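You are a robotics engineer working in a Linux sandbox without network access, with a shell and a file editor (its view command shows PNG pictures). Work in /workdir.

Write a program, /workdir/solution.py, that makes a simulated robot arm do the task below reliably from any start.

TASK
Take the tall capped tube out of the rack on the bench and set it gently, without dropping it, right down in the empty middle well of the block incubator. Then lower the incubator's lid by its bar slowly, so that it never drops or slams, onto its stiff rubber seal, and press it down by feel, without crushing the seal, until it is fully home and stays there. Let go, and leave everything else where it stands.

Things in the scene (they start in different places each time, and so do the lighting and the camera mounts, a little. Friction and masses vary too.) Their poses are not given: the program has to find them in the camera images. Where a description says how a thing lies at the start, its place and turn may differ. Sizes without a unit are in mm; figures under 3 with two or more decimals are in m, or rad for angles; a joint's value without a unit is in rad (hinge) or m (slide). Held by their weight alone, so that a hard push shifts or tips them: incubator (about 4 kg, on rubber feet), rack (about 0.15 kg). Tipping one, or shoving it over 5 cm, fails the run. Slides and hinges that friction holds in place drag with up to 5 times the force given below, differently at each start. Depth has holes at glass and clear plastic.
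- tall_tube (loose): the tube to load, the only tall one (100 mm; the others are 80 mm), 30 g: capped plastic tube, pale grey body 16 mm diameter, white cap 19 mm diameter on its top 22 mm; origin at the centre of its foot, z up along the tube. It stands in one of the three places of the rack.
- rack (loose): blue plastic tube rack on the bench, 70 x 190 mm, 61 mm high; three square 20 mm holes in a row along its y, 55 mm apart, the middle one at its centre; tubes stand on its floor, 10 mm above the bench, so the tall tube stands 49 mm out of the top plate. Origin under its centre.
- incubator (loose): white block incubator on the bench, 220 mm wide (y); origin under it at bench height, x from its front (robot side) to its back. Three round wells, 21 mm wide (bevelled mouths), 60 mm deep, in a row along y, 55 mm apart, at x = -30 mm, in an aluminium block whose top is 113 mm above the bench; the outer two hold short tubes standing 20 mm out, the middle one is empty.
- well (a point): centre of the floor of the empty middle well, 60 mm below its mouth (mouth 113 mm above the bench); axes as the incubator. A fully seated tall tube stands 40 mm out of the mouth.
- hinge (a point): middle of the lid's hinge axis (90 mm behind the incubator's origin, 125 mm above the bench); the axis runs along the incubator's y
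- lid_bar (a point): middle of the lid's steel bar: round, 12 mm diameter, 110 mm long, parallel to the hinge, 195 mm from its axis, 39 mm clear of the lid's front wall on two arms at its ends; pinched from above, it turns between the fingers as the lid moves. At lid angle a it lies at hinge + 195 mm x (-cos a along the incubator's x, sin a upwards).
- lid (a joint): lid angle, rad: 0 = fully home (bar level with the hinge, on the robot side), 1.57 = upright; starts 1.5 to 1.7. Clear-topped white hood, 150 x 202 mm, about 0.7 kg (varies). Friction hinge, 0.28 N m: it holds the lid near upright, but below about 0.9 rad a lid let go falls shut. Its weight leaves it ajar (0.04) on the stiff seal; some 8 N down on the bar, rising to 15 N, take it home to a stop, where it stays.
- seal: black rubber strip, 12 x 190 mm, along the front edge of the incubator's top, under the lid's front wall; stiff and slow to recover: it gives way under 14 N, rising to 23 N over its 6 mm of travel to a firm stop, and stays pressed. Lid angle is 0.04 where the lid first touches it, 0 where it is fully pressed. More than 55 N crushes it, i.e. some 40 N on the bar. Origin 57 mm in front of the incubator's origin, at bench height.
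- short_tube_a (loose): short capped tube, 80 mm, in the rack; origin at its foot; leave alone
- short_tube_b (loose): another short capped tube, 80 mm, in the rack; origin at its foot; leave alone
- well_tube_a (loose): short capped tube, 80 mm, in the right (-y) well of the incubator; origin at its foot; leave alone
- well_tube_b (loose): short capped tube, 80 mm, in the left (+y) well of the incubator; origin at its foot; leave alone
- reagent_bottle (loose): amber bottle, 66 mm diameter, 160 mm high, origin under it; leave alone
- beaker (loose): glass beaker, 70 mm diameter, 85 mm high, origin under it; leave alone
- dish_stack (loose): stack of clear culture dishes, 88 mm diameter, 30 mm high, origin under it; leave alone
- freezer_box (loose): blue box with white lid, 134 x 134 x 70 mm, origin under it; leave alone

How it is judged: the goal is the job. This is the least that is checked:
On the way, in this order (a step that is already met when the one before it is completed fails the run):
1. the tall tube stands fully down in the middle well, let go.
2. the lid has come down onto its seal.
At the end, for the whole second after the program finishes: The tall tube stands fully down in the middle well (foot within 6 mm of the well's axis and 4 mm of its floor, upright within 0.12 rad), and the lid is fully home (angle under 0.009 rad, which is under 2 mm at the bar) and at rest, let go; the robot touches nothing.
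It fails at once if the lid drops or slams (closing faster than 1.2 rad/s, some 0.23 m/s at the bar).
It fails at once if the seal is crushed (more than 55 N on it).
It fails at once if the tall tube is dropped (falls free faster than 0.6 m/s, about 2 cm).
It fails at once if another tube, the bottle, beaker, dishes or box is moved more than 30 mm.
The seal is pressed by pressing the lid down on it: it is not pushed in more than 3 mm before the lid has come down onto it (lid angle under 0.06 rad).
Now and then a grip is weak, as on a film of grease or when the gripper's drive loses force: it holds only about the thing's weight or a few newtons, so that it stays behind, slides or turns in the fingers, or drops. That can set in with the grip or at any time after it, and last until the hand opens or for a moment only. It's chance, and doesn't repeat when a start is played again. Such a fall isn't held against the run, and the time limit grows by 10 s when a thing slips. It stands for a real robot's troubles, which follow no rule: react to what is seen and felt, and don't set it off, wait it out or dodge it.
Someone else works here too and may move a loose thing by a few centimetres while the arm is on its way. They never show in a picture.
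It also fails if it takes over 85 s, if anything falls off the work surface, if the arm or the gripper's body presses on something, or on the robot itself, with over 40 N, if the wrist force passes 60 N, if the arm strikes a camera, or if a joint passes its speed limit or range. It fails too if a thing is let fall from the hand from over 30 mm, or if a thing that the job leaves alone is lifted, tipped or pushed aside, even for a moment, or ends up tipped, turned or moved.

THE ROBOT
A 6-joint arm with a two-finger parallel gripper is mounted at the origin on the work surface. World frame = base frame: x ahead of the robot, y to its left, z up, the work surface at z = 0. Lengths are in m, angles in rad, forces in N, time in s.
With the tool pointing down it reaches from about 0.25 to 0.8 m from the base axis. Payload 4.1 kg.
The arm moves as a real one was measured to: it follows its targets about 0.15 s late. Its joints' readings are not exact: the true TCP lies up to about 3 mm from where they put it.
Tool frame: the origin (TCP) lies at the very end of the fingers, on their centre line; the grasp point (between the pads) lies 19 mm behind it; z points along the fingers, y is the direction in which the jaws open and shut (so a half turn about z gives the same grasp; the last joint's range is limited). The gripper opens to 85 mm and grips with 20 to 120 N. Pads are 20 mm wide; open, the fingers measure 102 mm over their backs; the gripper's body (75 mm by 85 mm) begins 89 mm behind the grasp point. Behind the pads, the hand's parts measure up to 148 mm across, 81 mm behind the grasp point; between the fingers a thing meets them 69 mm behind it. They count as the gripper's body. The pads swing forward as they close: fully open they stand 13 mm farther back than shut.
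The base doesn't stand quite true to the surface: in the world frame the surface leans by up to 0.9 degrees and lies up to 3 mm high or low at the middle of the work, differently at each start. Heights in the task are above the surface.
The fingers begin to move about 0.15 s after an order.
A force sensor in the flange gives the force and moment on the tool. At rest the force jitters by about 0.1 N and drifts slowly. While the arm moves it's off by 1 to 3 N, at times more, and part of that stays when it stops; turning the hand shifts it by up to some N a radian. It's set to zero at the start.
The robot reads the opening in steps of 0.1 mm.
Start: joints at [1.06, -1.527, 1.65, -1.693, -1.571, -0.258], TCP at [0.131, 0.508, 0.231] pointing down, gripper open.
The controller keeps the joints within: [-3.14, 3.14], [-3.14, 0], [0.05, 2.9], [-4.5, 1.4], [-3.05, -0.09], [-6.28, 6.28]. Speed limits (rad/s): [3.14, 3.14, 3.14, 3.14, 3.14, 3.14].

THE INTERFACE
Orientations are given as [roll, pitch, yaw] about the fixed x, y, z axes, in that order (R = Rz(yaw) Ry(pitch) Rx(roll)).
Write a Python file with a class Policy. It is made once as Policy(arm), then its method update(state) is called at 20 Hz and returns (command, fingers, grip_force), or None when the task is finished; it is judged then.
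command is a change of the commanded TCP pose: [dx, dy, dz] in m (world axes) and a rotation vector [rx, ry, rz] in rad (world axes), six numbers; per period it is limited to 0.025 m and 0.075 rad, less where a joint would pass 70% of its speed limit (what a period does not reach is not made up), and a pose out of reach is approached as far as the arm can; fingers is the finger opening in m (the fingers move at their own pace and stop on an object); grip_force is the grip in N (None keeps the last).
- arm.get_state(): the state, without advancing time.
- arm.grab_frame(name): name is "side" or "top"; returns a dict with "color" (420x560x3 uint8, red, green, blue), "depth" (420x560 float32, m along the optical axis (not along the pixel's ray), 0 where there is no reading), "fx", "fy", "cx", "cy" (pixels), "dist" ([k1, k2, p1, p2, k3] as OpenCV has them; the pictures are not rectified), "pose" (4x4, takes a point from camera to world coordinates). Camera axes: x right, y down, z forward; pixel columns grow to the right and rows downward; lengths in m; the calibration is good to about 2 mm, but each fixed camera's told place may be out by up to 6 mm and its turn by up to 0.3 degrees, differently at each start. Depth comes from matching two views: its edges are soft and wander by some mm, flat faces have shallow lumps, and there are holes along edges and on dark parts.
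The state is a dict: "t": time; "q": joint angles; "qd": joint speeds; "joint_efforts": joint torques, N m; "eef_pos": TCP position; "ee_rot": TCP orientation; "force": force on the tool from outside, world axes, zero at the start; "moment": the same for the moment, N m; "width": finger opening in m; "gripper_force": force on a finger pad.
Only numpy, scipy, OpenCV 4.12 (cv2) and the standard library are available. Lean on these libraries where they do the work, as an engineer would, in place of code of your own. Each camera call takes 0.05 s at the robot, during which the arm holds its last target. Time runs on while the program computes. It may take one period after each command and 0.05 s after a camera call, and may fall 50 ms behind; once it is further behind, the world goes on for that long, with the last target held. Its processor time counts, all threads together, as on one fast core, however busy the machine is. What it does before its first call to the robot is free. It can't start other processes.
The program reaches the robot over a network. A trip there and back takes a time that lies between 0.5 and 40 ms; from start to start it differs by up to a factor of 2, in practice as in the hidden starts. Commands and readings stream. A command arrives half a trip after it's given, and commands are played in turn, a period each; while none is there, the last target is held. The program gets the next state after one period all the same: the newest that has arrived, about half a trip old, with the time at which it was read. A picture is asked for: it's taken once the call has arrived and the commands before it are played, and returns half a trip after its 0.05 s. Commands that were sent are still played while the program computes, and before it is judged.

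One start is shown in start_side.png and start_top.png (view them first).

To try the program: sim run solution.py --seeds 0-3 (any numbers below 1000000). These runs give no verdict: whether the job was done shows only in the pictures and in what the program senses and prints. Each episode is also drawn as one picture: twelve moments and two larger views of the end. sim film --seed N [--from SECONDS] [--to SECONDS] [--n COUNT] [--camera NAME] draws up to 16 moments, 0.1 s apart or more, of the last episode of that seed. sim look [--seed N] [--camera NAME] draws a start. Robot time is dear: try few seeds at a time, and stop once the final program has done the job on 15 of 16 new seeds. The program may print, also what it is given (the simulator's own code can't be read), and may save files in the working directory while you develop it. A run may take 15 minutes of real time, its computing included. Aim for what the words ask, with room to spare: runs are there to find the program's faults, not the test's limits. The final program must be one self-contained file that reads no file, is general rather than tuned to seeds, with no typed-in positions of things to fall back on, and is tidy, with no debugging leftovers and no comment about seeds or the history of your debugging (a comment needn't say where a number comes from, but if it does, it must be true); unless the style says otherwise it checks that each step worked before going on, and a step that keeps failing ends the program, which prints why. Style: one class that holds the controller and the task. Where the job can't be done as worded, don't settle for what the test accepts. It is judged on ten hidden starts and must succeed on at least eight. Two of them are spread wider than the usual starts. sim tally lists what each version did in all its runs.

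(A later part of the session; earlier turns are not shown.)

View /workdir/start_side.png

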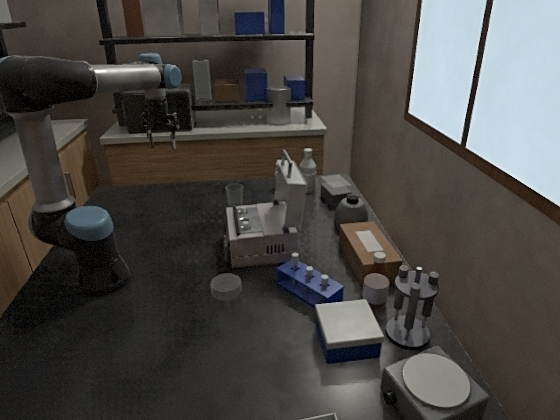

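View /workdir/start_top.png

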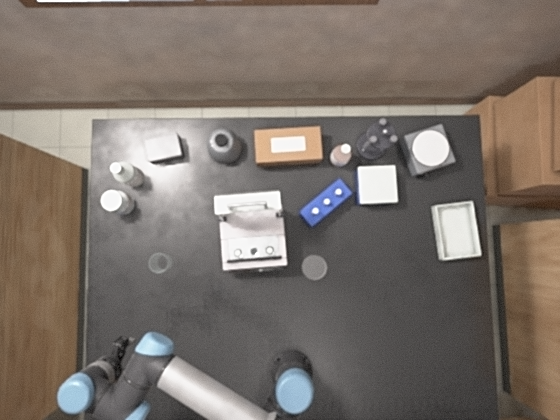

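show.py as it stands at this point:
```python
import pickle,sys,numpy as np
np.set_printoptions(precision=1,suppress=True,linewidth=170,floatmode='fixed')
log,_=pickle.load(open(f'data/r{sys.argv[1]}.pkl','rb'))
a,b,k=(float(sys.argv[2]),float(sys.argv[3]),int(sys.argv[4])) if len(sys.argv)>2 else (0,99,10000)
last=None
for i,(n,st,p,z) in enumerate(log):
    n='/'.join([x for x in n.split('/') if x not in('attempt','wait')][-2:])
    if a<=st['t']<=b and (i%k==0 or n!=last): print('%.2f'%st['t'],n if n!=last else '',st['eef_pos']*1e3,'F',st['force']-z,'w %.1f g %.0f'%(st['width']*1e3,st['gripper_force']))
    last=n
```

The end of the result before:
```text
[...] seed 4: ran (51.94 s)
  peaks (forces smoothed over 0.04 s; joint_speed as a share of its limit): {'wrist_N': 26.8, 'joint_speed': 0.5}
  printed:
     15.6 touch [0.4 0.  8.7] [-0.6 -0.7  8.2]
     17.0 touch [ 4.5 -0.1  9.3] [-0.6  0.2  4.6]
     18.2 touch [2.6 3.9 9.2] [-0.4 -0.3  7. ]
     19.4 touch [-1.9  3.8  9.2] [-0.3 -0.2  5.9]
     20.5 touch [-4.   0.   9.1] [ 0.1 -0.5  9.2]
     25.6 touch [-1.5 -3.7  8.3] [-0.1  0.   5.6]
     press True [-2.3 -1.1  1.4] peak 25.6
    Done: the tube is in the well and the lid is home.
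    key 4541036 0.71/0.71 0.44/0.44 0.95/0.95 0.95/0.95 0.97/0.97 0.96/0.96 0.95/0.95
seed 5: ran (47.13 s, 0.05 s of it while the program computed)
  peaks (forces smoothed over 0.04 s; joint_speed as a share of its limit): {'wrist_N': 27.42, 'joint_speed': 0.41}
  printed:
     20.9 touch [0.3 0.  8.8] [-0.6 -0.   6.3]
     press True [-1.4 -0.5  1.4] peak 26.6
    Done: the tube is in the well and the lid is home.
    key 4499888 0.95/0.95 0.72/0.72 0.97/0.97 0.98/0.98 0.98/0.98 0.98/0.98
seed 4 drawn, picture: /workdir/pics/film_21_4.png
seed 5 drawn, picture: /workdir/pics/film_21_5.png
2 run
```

```bash
cd /workdir; python3 show.py 4499888 0 38 10000; python3 show.py 4499888 38 47 3
cat > hack1.py <<'E'
    def hack(s,out,names):
        if 'place_tube' in names and not hasattr(s,'t0'): s.t0=s.state['t']+[1.3,1.7,2.1][int(s.top.eye[0]*1e7)%3]; print('drop at',s.t0)
        if hasattr(s,'t0') and 0<s.state['t']-s.t0<.3: return out[0],.024,out[2]
        return out
E
cat solution.py tail.py hack1.py > dev.py; sim run dev.py --seeds 6,7,0
```

```text
0.00 survey/look [131.3 508.3 231.2] F [0.0 0.0 0.0] w 85.4 g 0
0.54 travel/move [131.3 508.3 231.2] F [-0.2  0.0 -0.2] w 75.7 g 0
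5.79 travel/settle [ 525.4 -328.7  129.4] F [-0.0 -0.6  0.4] w 44.0 g 0
5.94 sight_wrist/look [ 525.5 -328.8  128.1] F [0.0 0.0 0.0] w 44.0 g 0
6.22 has_moved/look [ 525.5 -328.8  127.9] F [ 0.3 -0.1  0.3] w 44.0 g 0
6.42 reach_around/move [ 525.5 -328.8  127.9] F [0.2 0.1 0.2] w 44.0 g 0
8.07 reach_around/settle [ 530.2 -328.3   77.2] F [ 0.4 -0.2  0.1] w 44.0 g 0
8.17 has_moved/look [ 530.2 -328.3   76.7] F [0.0 0.0 0.0] w 44.0 g 0
8.38 pinch/set_fingers [ 530.3 -328.4   76.5] F [-0.0 -0.3 -0.5] w 44.0 g 0
8.97 take_tube/move [ 530.3 -328.5   76.7] F [-0.4  0.1  1.9] w 16.2 g 41
9.97 travel/move [ 530.3 -329.3  140.7] F [ 0.1 -0.0 -0.9] w 16.2 g 41
13.62 travel/settle [513.6 269.1 221.4] F [ 3.5 -1.5 -0.7] w 16.2 g 41
13.78 sight_wrist/look [513.6 269.2 219.8] F [0.0 0.0 0.0] w 16.2 g 41
14.06 has_moved/look [513.7 269.2 219.6] F [ 0.2 -0.1  0.0] w 16.2 g 41
14.27 insert_tube/move [513.7 269.2 219.6] F [ 0.0 -0.3  0.0] w 16.2 g 41
14.57 lower/lower [511.8 269.2 219.5] F [ 0.0  0.3 -0.3] w 16.2 g 41
20.92 release/set_fingers [509.9 270.5 127.5] F [-0.6 -0.0  6.3] w 16.2 g 41
21.52 withdraw/move [510.0 270.6 127.4] F [ 0.3 -0.5  0.4] w 44.0 g 0
22.47 travel/move [510.2 270.1 214.7] F [-0.3  0.3 -0.2] w 44.0 g 0
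25.12 travel/settle [131.8 508.2 233.9] F [-2.8  1.4  0.8] w 44.0 g 0
25.32 load_tube/look [131.3 508.3 231.4] F [0.0 0.0 0.0] w 44.0 g 0
25.60 has_moved/look [131.3 508.3 231.2] F [ 0.1 -0.2  0.1] w 44.0 g 0
25.81 survey/look [131.3 508.3 231.2] F [-0.1  0.0  0.2] w 44.0 g 0
26.37 travel/move [131.3 508.3 231.2] F [0.2 0.3 0.2] w 44.0 g 0
29.32 travel/settle [605.1 265.3 357.4] F [-2.4 -0.1 -0.9] w 44.0 g 0
29.52 has_moved/look [605.3 265.2 355.1] F [0.0 0.0 0.0] w 44.0 g 0
29.72 take_bar/move [605.3 265.2 354.9] F [0.0 0.1 0.3] w 44.0 g 0
31.02 take_bar/settle [623.0 265.3 310.7] F [ 0.7 -0.0  0.1] w 44.0 g 0
31.22 has_moved/look [623.8 265.3 308.6] F [0.0 0.0 0.0] w 44.0 g 0
31.42 pinch/set_fingers [623.9 265.3 308.5] F [-0.0  0.2  0.0] w 44.0 g 0
32.02 close_lid/lower_lid [623.7 265.4 308.3] F [-2.4 -0.1 -0.3] w 8.6 g 42
37.87 press_lid/press_lid [439.4 271.8 127.1] F [-0.6 -0.5  2.6] w 8.6 g 40
38.07  [439.4 271.8 126.2] F [-1.3 -0.9  3.1] w 6.7 g 66
38.22  [439.4 271.8 125.5] F [-2.2 -0.9  3.6] w 6.7 g 66
38.37  [439.4 271.8 124.7] F [-2.4 -1.0  3.4] w 6.7 g 66
38.52  [439.4 271.8 124.0] F [-2.5 -1.1  3.4] w 6.7 g 66
38.67  [439.5 271.9 123.7] F [-11.5  -3.9  14.0] w 6.7 g 67
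38.82  [439.4 271.8 123.3] F [-9.2 -3.4 14.1] w 6.7 g 67
38.97  [439.3 271.8 123.1] F [-6.1 -1.7 14.0] w 6.7 g 67
39.12  [439.2 271.8 123.0] F [-3.7 -1.0 14.5] w 6.7 g 67
39.27  [439.1 271.8 122.8] F [-3.3 -0.9 14.5] w 6.7 g 67
39.42  [439.1 271.8 122.5] F [-3.2 -0.9 14.7] w 6.7 g 67
39.57  [439.1 271.8 122.1] F [-3.2 -0.8 15.5] w 6.7 g 67
39.72  [439.1 271.8 121.8] F [-3.8 -1.0 15.9] w 6.7 g 67
39.87  [439.1 271.8 121.5] F [-3.7 -0.6 16.1] w 6.7 g 67
40.02  [439.1 271.8 121.2] F [-3.9 -0.8 16.4] w 6.7 g 67
40.17  [439.1 271.8 120.9] F [-3.4 -0.9 17.0] w 6.7 g 67
40.32  [439.1 271.8 120.6] F [-3.4 -0.7 17.1] w 6.7 g 67
40.47  [439.1 271.8 120.3] F [-3.7 -1.0 17.8] w 6.7 g 67
40.62  [439.1 271.8 120.0] F [-3.4 -0.9 17.6] w 6.7 g 67
40.77  [439.0 271.8 119.6] F [-2.2 -0.5 16.6] w 6.7 g 67
40.92  [439.0 271.8 119.3] F [-2.9 -0.7 17.2] w 6.7 g 67
41.07  [439.0 271.8 118.9] F [-2.7 -0.7 17.7] w 6.7 g 67
41.22  [439.0 271.8 118.6] F [-3.1 -0.4 17.7] w 6.7 g 68
41.37  [439.0 271.8 118.3] F [-3.5 -0.8 18.4] w 6.7 g 68
41.52  [439.0 271.9 118.0] F [-3.4 -0.8 18.5] w 6.7 g 68
41.67  [439.0 271.9 117.7] F [-3.6 -0.9 18.6] w 6.7 g 68
41.82  [439.0 271.8 117.4] F [-3.8 -0.7 19.6] w 6.7 g 68
41.97  [439.0 271.9 117.2] F [-3.7 -0.7 19.5] w 6.7 g 68
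42.12  [439.0 271.9 116.9] F [-3.4 -0.6 19.7] w 6.7 g 68
42.27  [439.0 271.9 116.6] F [-3.4 -1.0 19.6] w 6.7 g 68
42.42  [439.0 271.9 116.4] F [-3.6 -1.1 20.4] w 6.7 g 68
42.57  [439.0 271.9 116.1] F [-3.6 -1.1 20.3] w 6.7 g 68
42.72  [438.9 271.9 115.9] F [-3.5 -0.9 20.8] w 6.7 g 68
42.87  [438.9 271.9 115.6] F [-3.7 -0.9 20.8] w 6.7 g 68
43.02  [438.9 271.9 115.4] F [-3.4 -0.8 21.3] w 6.7 g 68
43.17  [438.9 271.9 115.2] F [-3.6 -1.0 21.4] w 6.7 g 68
43.32  [439.0 271.9 115.0] F [-5.4 -1.7 23.9] w 6.7 g 68
43.47  [439.0 271.9 114.9] F [-6.6 -1.8 26.1] w 6.7 g 68
43.62 press_lid/move [439.0 271.9 114.9] F [-6.9 -1.9 26.6] w 6.7 g 69
43.77  [439.0 271.9 114.9] F [-5.9 -1.6 25.3] w 6.7 g 68
43.92 release/set_fingers [438.8 271.9 115.0] F [ 0.2  0.0 16.9] w 6.7 g 67
44.07  [438.8 271.8 115.1] F [ 4.7  1.6 11.9] w 6.7 g 67
44.22  [437.3 271.5 113.3] F [ 0.4 -0.5 -0.0] w 23.8 g 0
44.37  [437.2 271.4 113.1] F [ 0.4 -0.3  0.4] w 43.8 g 0
44.52 close_lid/move [437.2 271.4 113.1] F [ 0.5 -0.3  0.2] w 44.0 g 0
44.67  [437.1 271.4 113.2] F [ 0.5 -0.2  0.1] w 44.0 g 0
44.82  [435.6 271.4 116.8] F [ 1.0 -0.1 -0.7] w 44.0 g 0
44.97  [431.9 271.4 126.2] F [ 0.1  0.6 -1.5] w 44.0 g 0
45.12  [426.4 271.4 140.3] F [ 0.4  0.1 -0.6] w 44.0 g 0
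45.27  [420.0 271.4 156.3] F [ 0.0  0.1 -1.1] w 44.0 g 0
45.42  [414.1 271.4 171.2] F [ 0.9 -0.4 -0.2] w 44.0 g 0
45.57 close_lid/look [409.9 271.3 181.9] F [ 0.2  0.1 -0.7] w 44.0 g 0
45.77  [407.7 271.3 186.9] F [ 0.5 -0.3 -0.6] w 44.0 g 0
seed 6: stopped at 42.06 s: the arm or the gripper's body pressed on something with over 40 N (arm wrist1 on tray_c1) (42.06 s)
  peaks (forces smoothed over 0.04 s; joint_speed as a share of its limit): {'wrist_N': 15.0, 'joint_speed': 0.69}
  printed:
    drop at 11.799999999999999
     12.0 weak ['travel', 'move']
    13.8 s, loading the tube: the tube slipped out of the fingers.
     24.7 touch [ 0.1  0.  15.3] [-4.6 -0.6 13.2]
    25.8 s, loading the tube: the fingers did not close on the tube.
    31.6 s, loading the tube: the tube lies where the hand cannot get at it.
seed 7: stopped at 79.42 s: the program stopped with an error, or used up its computing time (79.42 s)
  peaks (forces smoothed over 0.04 s; joint_speed as a share of its limit): {'wrist_N': 27.4, 'joint_speed': 0.69}
  printed:
    Traceback (most recent call last):
      File "/workdir/dev.py", line 823, in update
        pickle.dump((s.log,s.views),open(f'/workdir/data/r{key}.pkl','wb')); return None
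        ~~~~~~~~~~~^^^^^^^^^^^^^^^^^^^^^^^^^^^^^^^^^^^^^^^^^^^^^^^^^^^^^^^^
    OSError: [Errno 27] File too large
    drop at 10.741700000000002
     11.0 weak ['travel', 'move']
    13.3 s, loading the tube: the tube slipped out of the fingers.
    18.9 s, loading the tube: the tube lies where the hand cannot get at it.
    27.7 s, loading the tube: the arm does not reach its target.
     42.6 touch [ 0.1 -0.   2.7] [-3.2 -1.2 14.7]
     54.4 touch [0.7 0.1 7.9] [-0.4  0.7  6.3]
     press True [-1.9  1.9  2.7] peak 26.5
    Done: the tube is in the well and the lid is home.
    key 4258560 0.95/0.95 0.79/0.79 0.85/0.85 0.85/0.85 0.99/0.99 0.99/0.99 0.85/0.85 0.86/0.86 0.99/0.99 0.99/0.99
seed 0: ran (40.73 s)
  peaks (forces smoothed over 0.04 s; joint_speed as a share of its limit): {'wrist_N': 28.63, 'joint_speed': 0.53}
  printed:
    drop at 11.4
     11.7 weak ['travel', 'move']
    13.0 s, loading the tube: the tube slipped out of the fingers.
     press True [-1.9 -1.1  1.8] peak 28.1
    Done: the tube is in the well and the lid is home.
    key 4575122 0.98/0.98 0.91/0.91 0.98/0.98 0.98/0.98 0.98/0.98 0.98/0.98 0.98/0.98
seed 0 drawn, picture: /workdir/pics/film_24_0.png
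seed 6 drawn, picture: /workdir/pics/film_24_6.png
seed 7 drawn, picture: /workdir/pics/film_24_7.png
3 run
```

View /workdir/pics/film_24_6.png

View /workdir/pics/film_24_7.png

View /workdir/pics/film_24_0.png

```bash
cd /workdir; ls -la . data; sim tally
```

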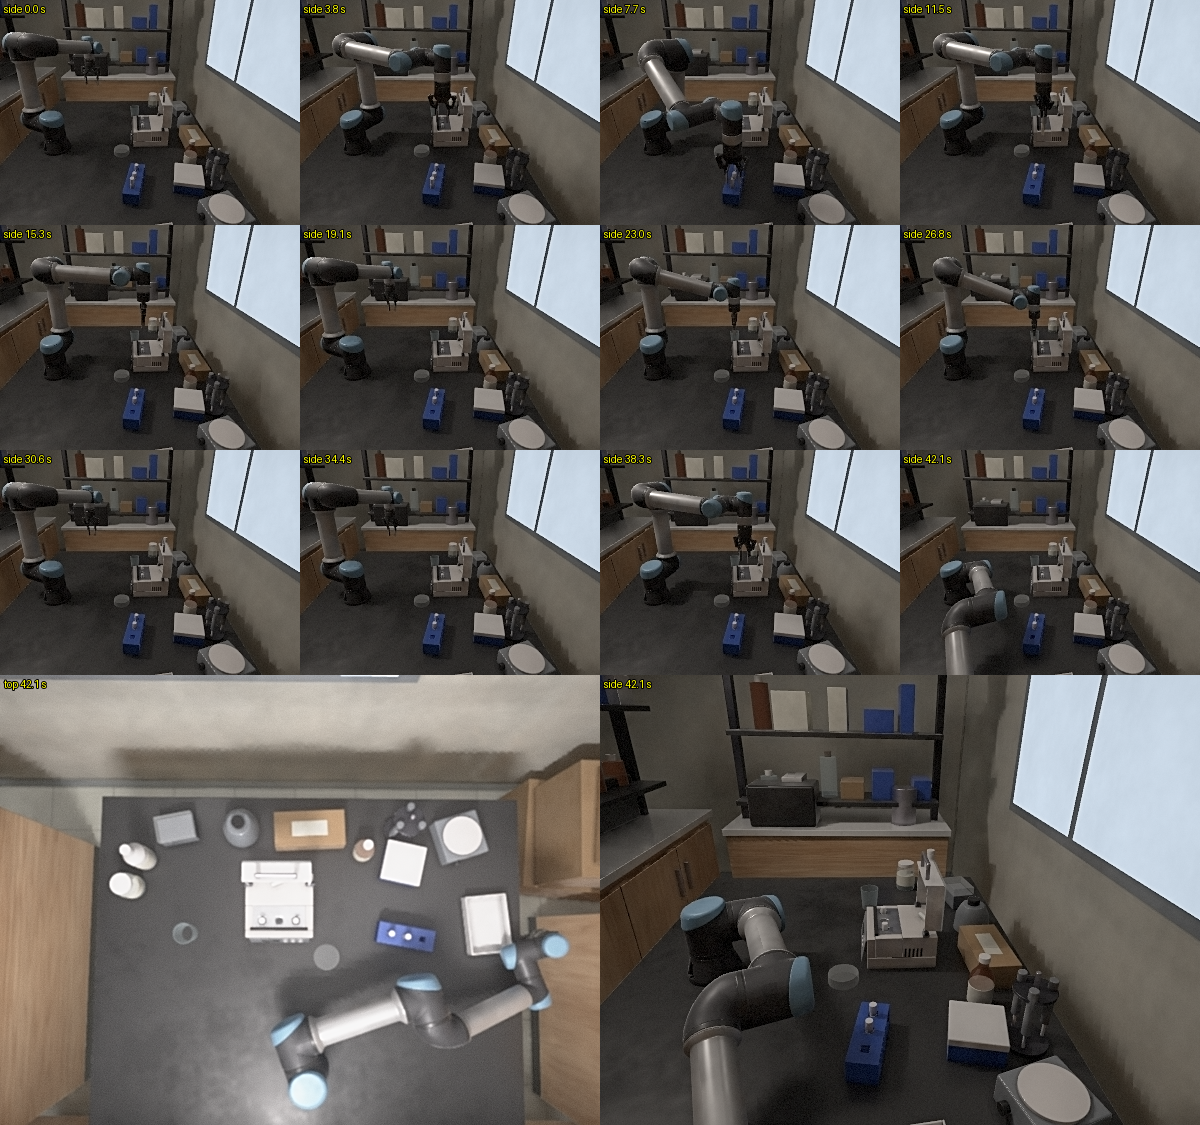

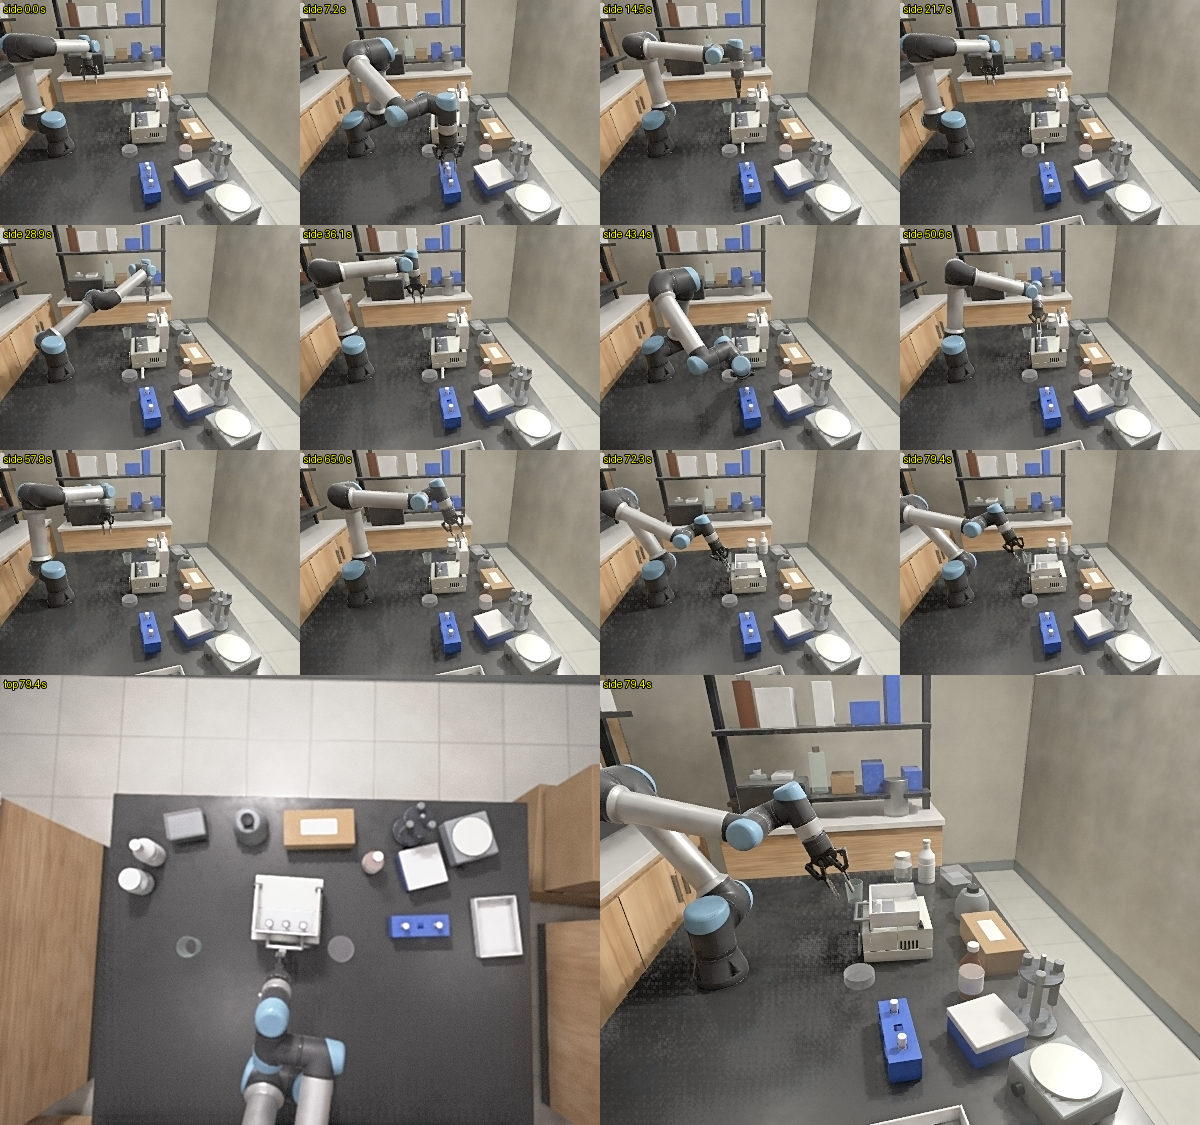

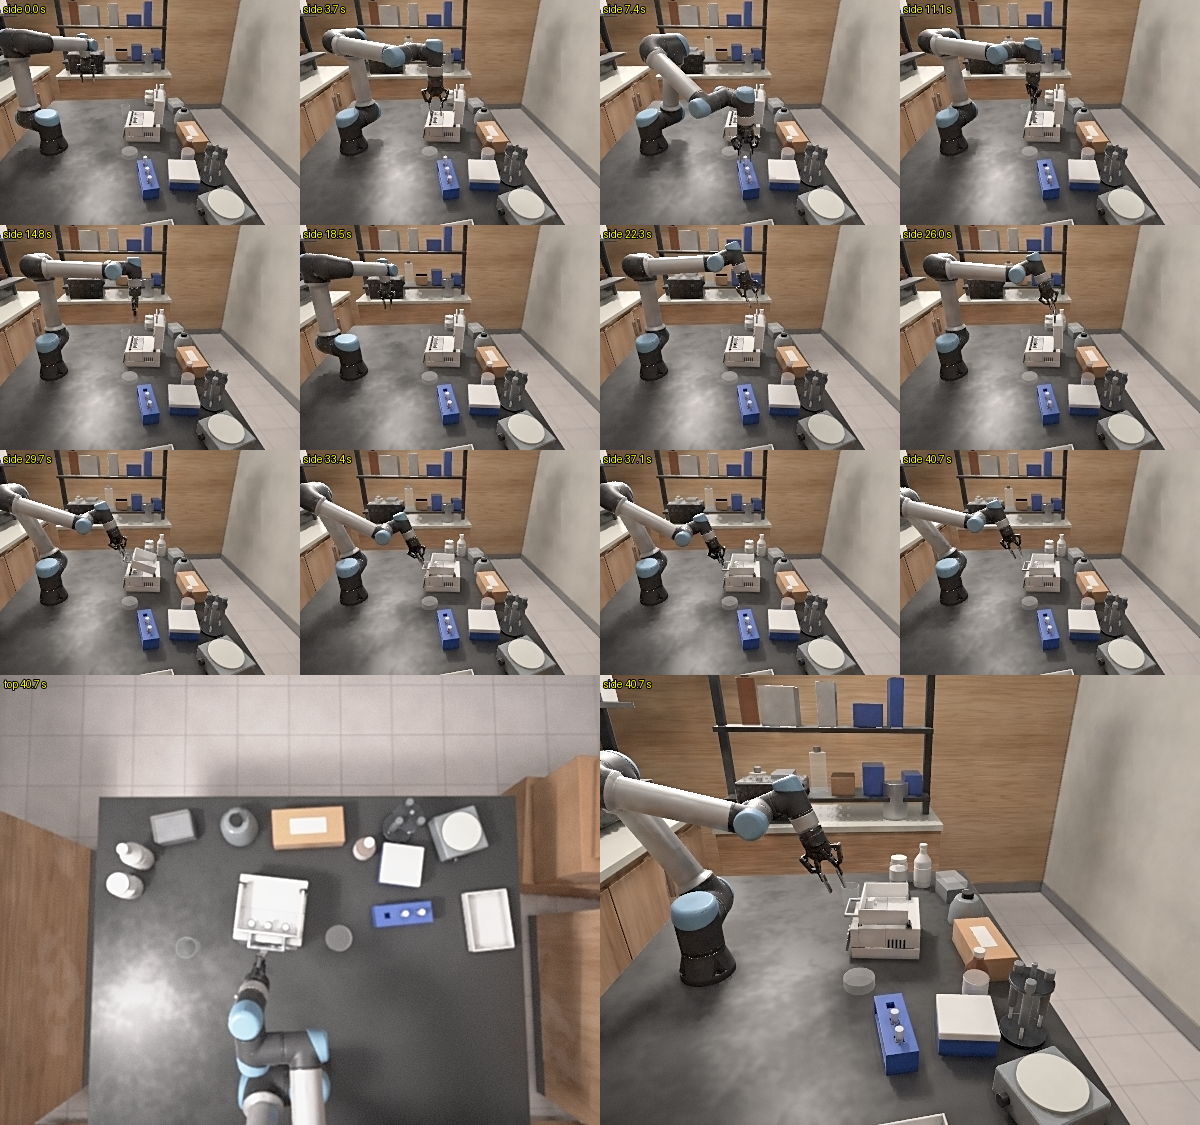

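```text
.:
total 844
drwxr-xr-x  4 agent agent   4096 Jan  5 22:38 .
drwxr-xr-x 23 root  root    4096 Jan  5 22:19 ..
drwxr-xr-x  2 agent agent   4096 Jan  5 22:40 data
-rw-r--r--  1 agent agent  41704 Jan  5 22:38 dev.py
-rw-r--r--  1 agent agent   3305 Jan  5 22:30 ed1.py
-rw-r--r--  1 agent agent   1917 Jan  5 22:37 ed2.py
-rw-r--r--  1 agent agent    503 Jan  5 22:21 grab.py
-rw-r--r--  1 agent agent   1267 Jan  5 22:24 grab2.py
-rw-r--r--  1 agent agent    265 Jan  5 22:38 hack1.py
-rw-r--r--  1 agent agent   1868 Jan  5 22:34 off.py
-rw-r--r--  1 agent agent    863 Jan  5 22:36 off2.py
-rw-r--r--  1 agent agent   8019 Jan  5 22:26 per.py
drwxr-xr-x  2 agent agent   4096 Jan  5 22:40 pics
-rw-r--r--  1 agent agent    691 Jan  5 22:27 probe.py
-rw-r--r--  1 agent agent    579 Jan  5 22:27 show.py
-rw-r--r--  1 agent agent  39721 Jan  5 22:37 solution.py
-rw-r--r--  1 agent agent 328243 Jan  1  1970 start_side.png
-rw-r--r--  1 agent agent 331157 Jan  1  1970 start_top.png
-rw-r--r--  1 agent agent   1718 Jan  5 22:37 tail.py
-rw-r--r--  1 agent agent    792 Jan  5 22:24 u.py
-rw-r--r--  1 agent agent   1346 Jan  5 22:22 v1.py
-rw-r--r--  1 agent agent  21940 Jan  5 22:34 v1_solution.txt
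-rw-r--r--  1 agent agent   1623 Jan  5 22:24 v2.py
-rw-r--r--  1 agent agent    603 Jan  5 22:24 v3.py
-rw-r--r--  1 agent agent   1767 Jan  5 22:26 v4.py
-rw-r--r--  1 agent agent    836 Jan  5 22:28 v5.py

data:
total 560776
drwxr-xr-x 2 agent agent     4096 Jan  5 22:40 .
drwxr-xr-x 4 agent agent     4096 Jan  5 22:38 ..
-rw-r--r-- 1 agent agent 67108864 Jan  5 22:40 r4258560.pkl
-rw-r--r-- 1 agent agent 51741305 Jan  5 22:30 r4470258.pkl
-rw-r--r-- 1 agent agent 58205268 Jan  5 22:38 r4499888.pkl
-rw-r--r-- 1 agent agent 61566996 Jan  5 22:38 r4541036.pkl
-rw-r--r-- 1 agent agent 66354682 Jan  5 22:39 r4575122.pkl
-rw-r--r-- 1 agent agent 51833661 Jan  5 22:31 r4584899.pkl
-rw-r--r-- 1 agent agent 19762179 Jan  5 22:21 s0.pkl
-rw-r--r-- 1 agent agent 19762179 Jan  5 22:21 s1.pkl
-rw-r--r-- 1 agent agent 19762179 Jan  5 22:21 s2.pkl
-rw-r--r-- 1 agent agent 19762179 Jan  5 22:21 s3.pkl
-rw-r--r-- 1 agent agent 19762179 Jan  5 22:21 s4.pkl
-rw-r--r-- 1 agent agent 19762179 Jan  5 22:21 s5.pkl
-rw-r--r-- 1 agent agent 19762179 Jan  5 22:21 s6.pkl
-rw-r--r-- 1 agent agent 19762179 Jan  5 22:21 s7.pkl
-rw-r--r-- 1 agent agent 29643901 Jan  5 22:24 w4499888.pkl
-rw-r--r-- 1 agent agent 29643901 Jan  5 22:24 w4929143.pkl
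version 1, grab.py: 8 runs, on seeds 0-7; peak wrist force 0 N, highest fall 0 mm, largest shift of a thing to be left alone 0 mm
version 2, grab2.py: 2 runs, on seeds 5-6; peak wrist force 1 N, highest fall 0 mm, largest shift of a thing to be left alone 0 mm
version 3, dev.py: 2 runs, on seeds 0-1; peak wrist force 12 N, highest fall 0 mm, largest shift of a thing to be left alone 0 mm
version 4, dev.py: 3 runs, on seeds 0-2; peak wrist force 29 N, highest fall 0 mm, largest shift of a thing to be left alone 0 mm
version 5, dev.py: 4 runs, on seeds 2-5; peak wrist force 13 N, highest fall 0 mm, largest shift of a thing to be left alone 2 mm
version 6, dev.py: 2 runs, on seeds 4-5; peak wrist force 27 N, highest fall 0 mm, largest shift of a thing to be left alone 0 mm
version 7, dev.py: 3 runs, on seeds 0,6-7; peak wrist force 29 N, highest fall 154 mm, largest shift of a thing to be left alone 1 mm
The program as it stands hasn't run.
```

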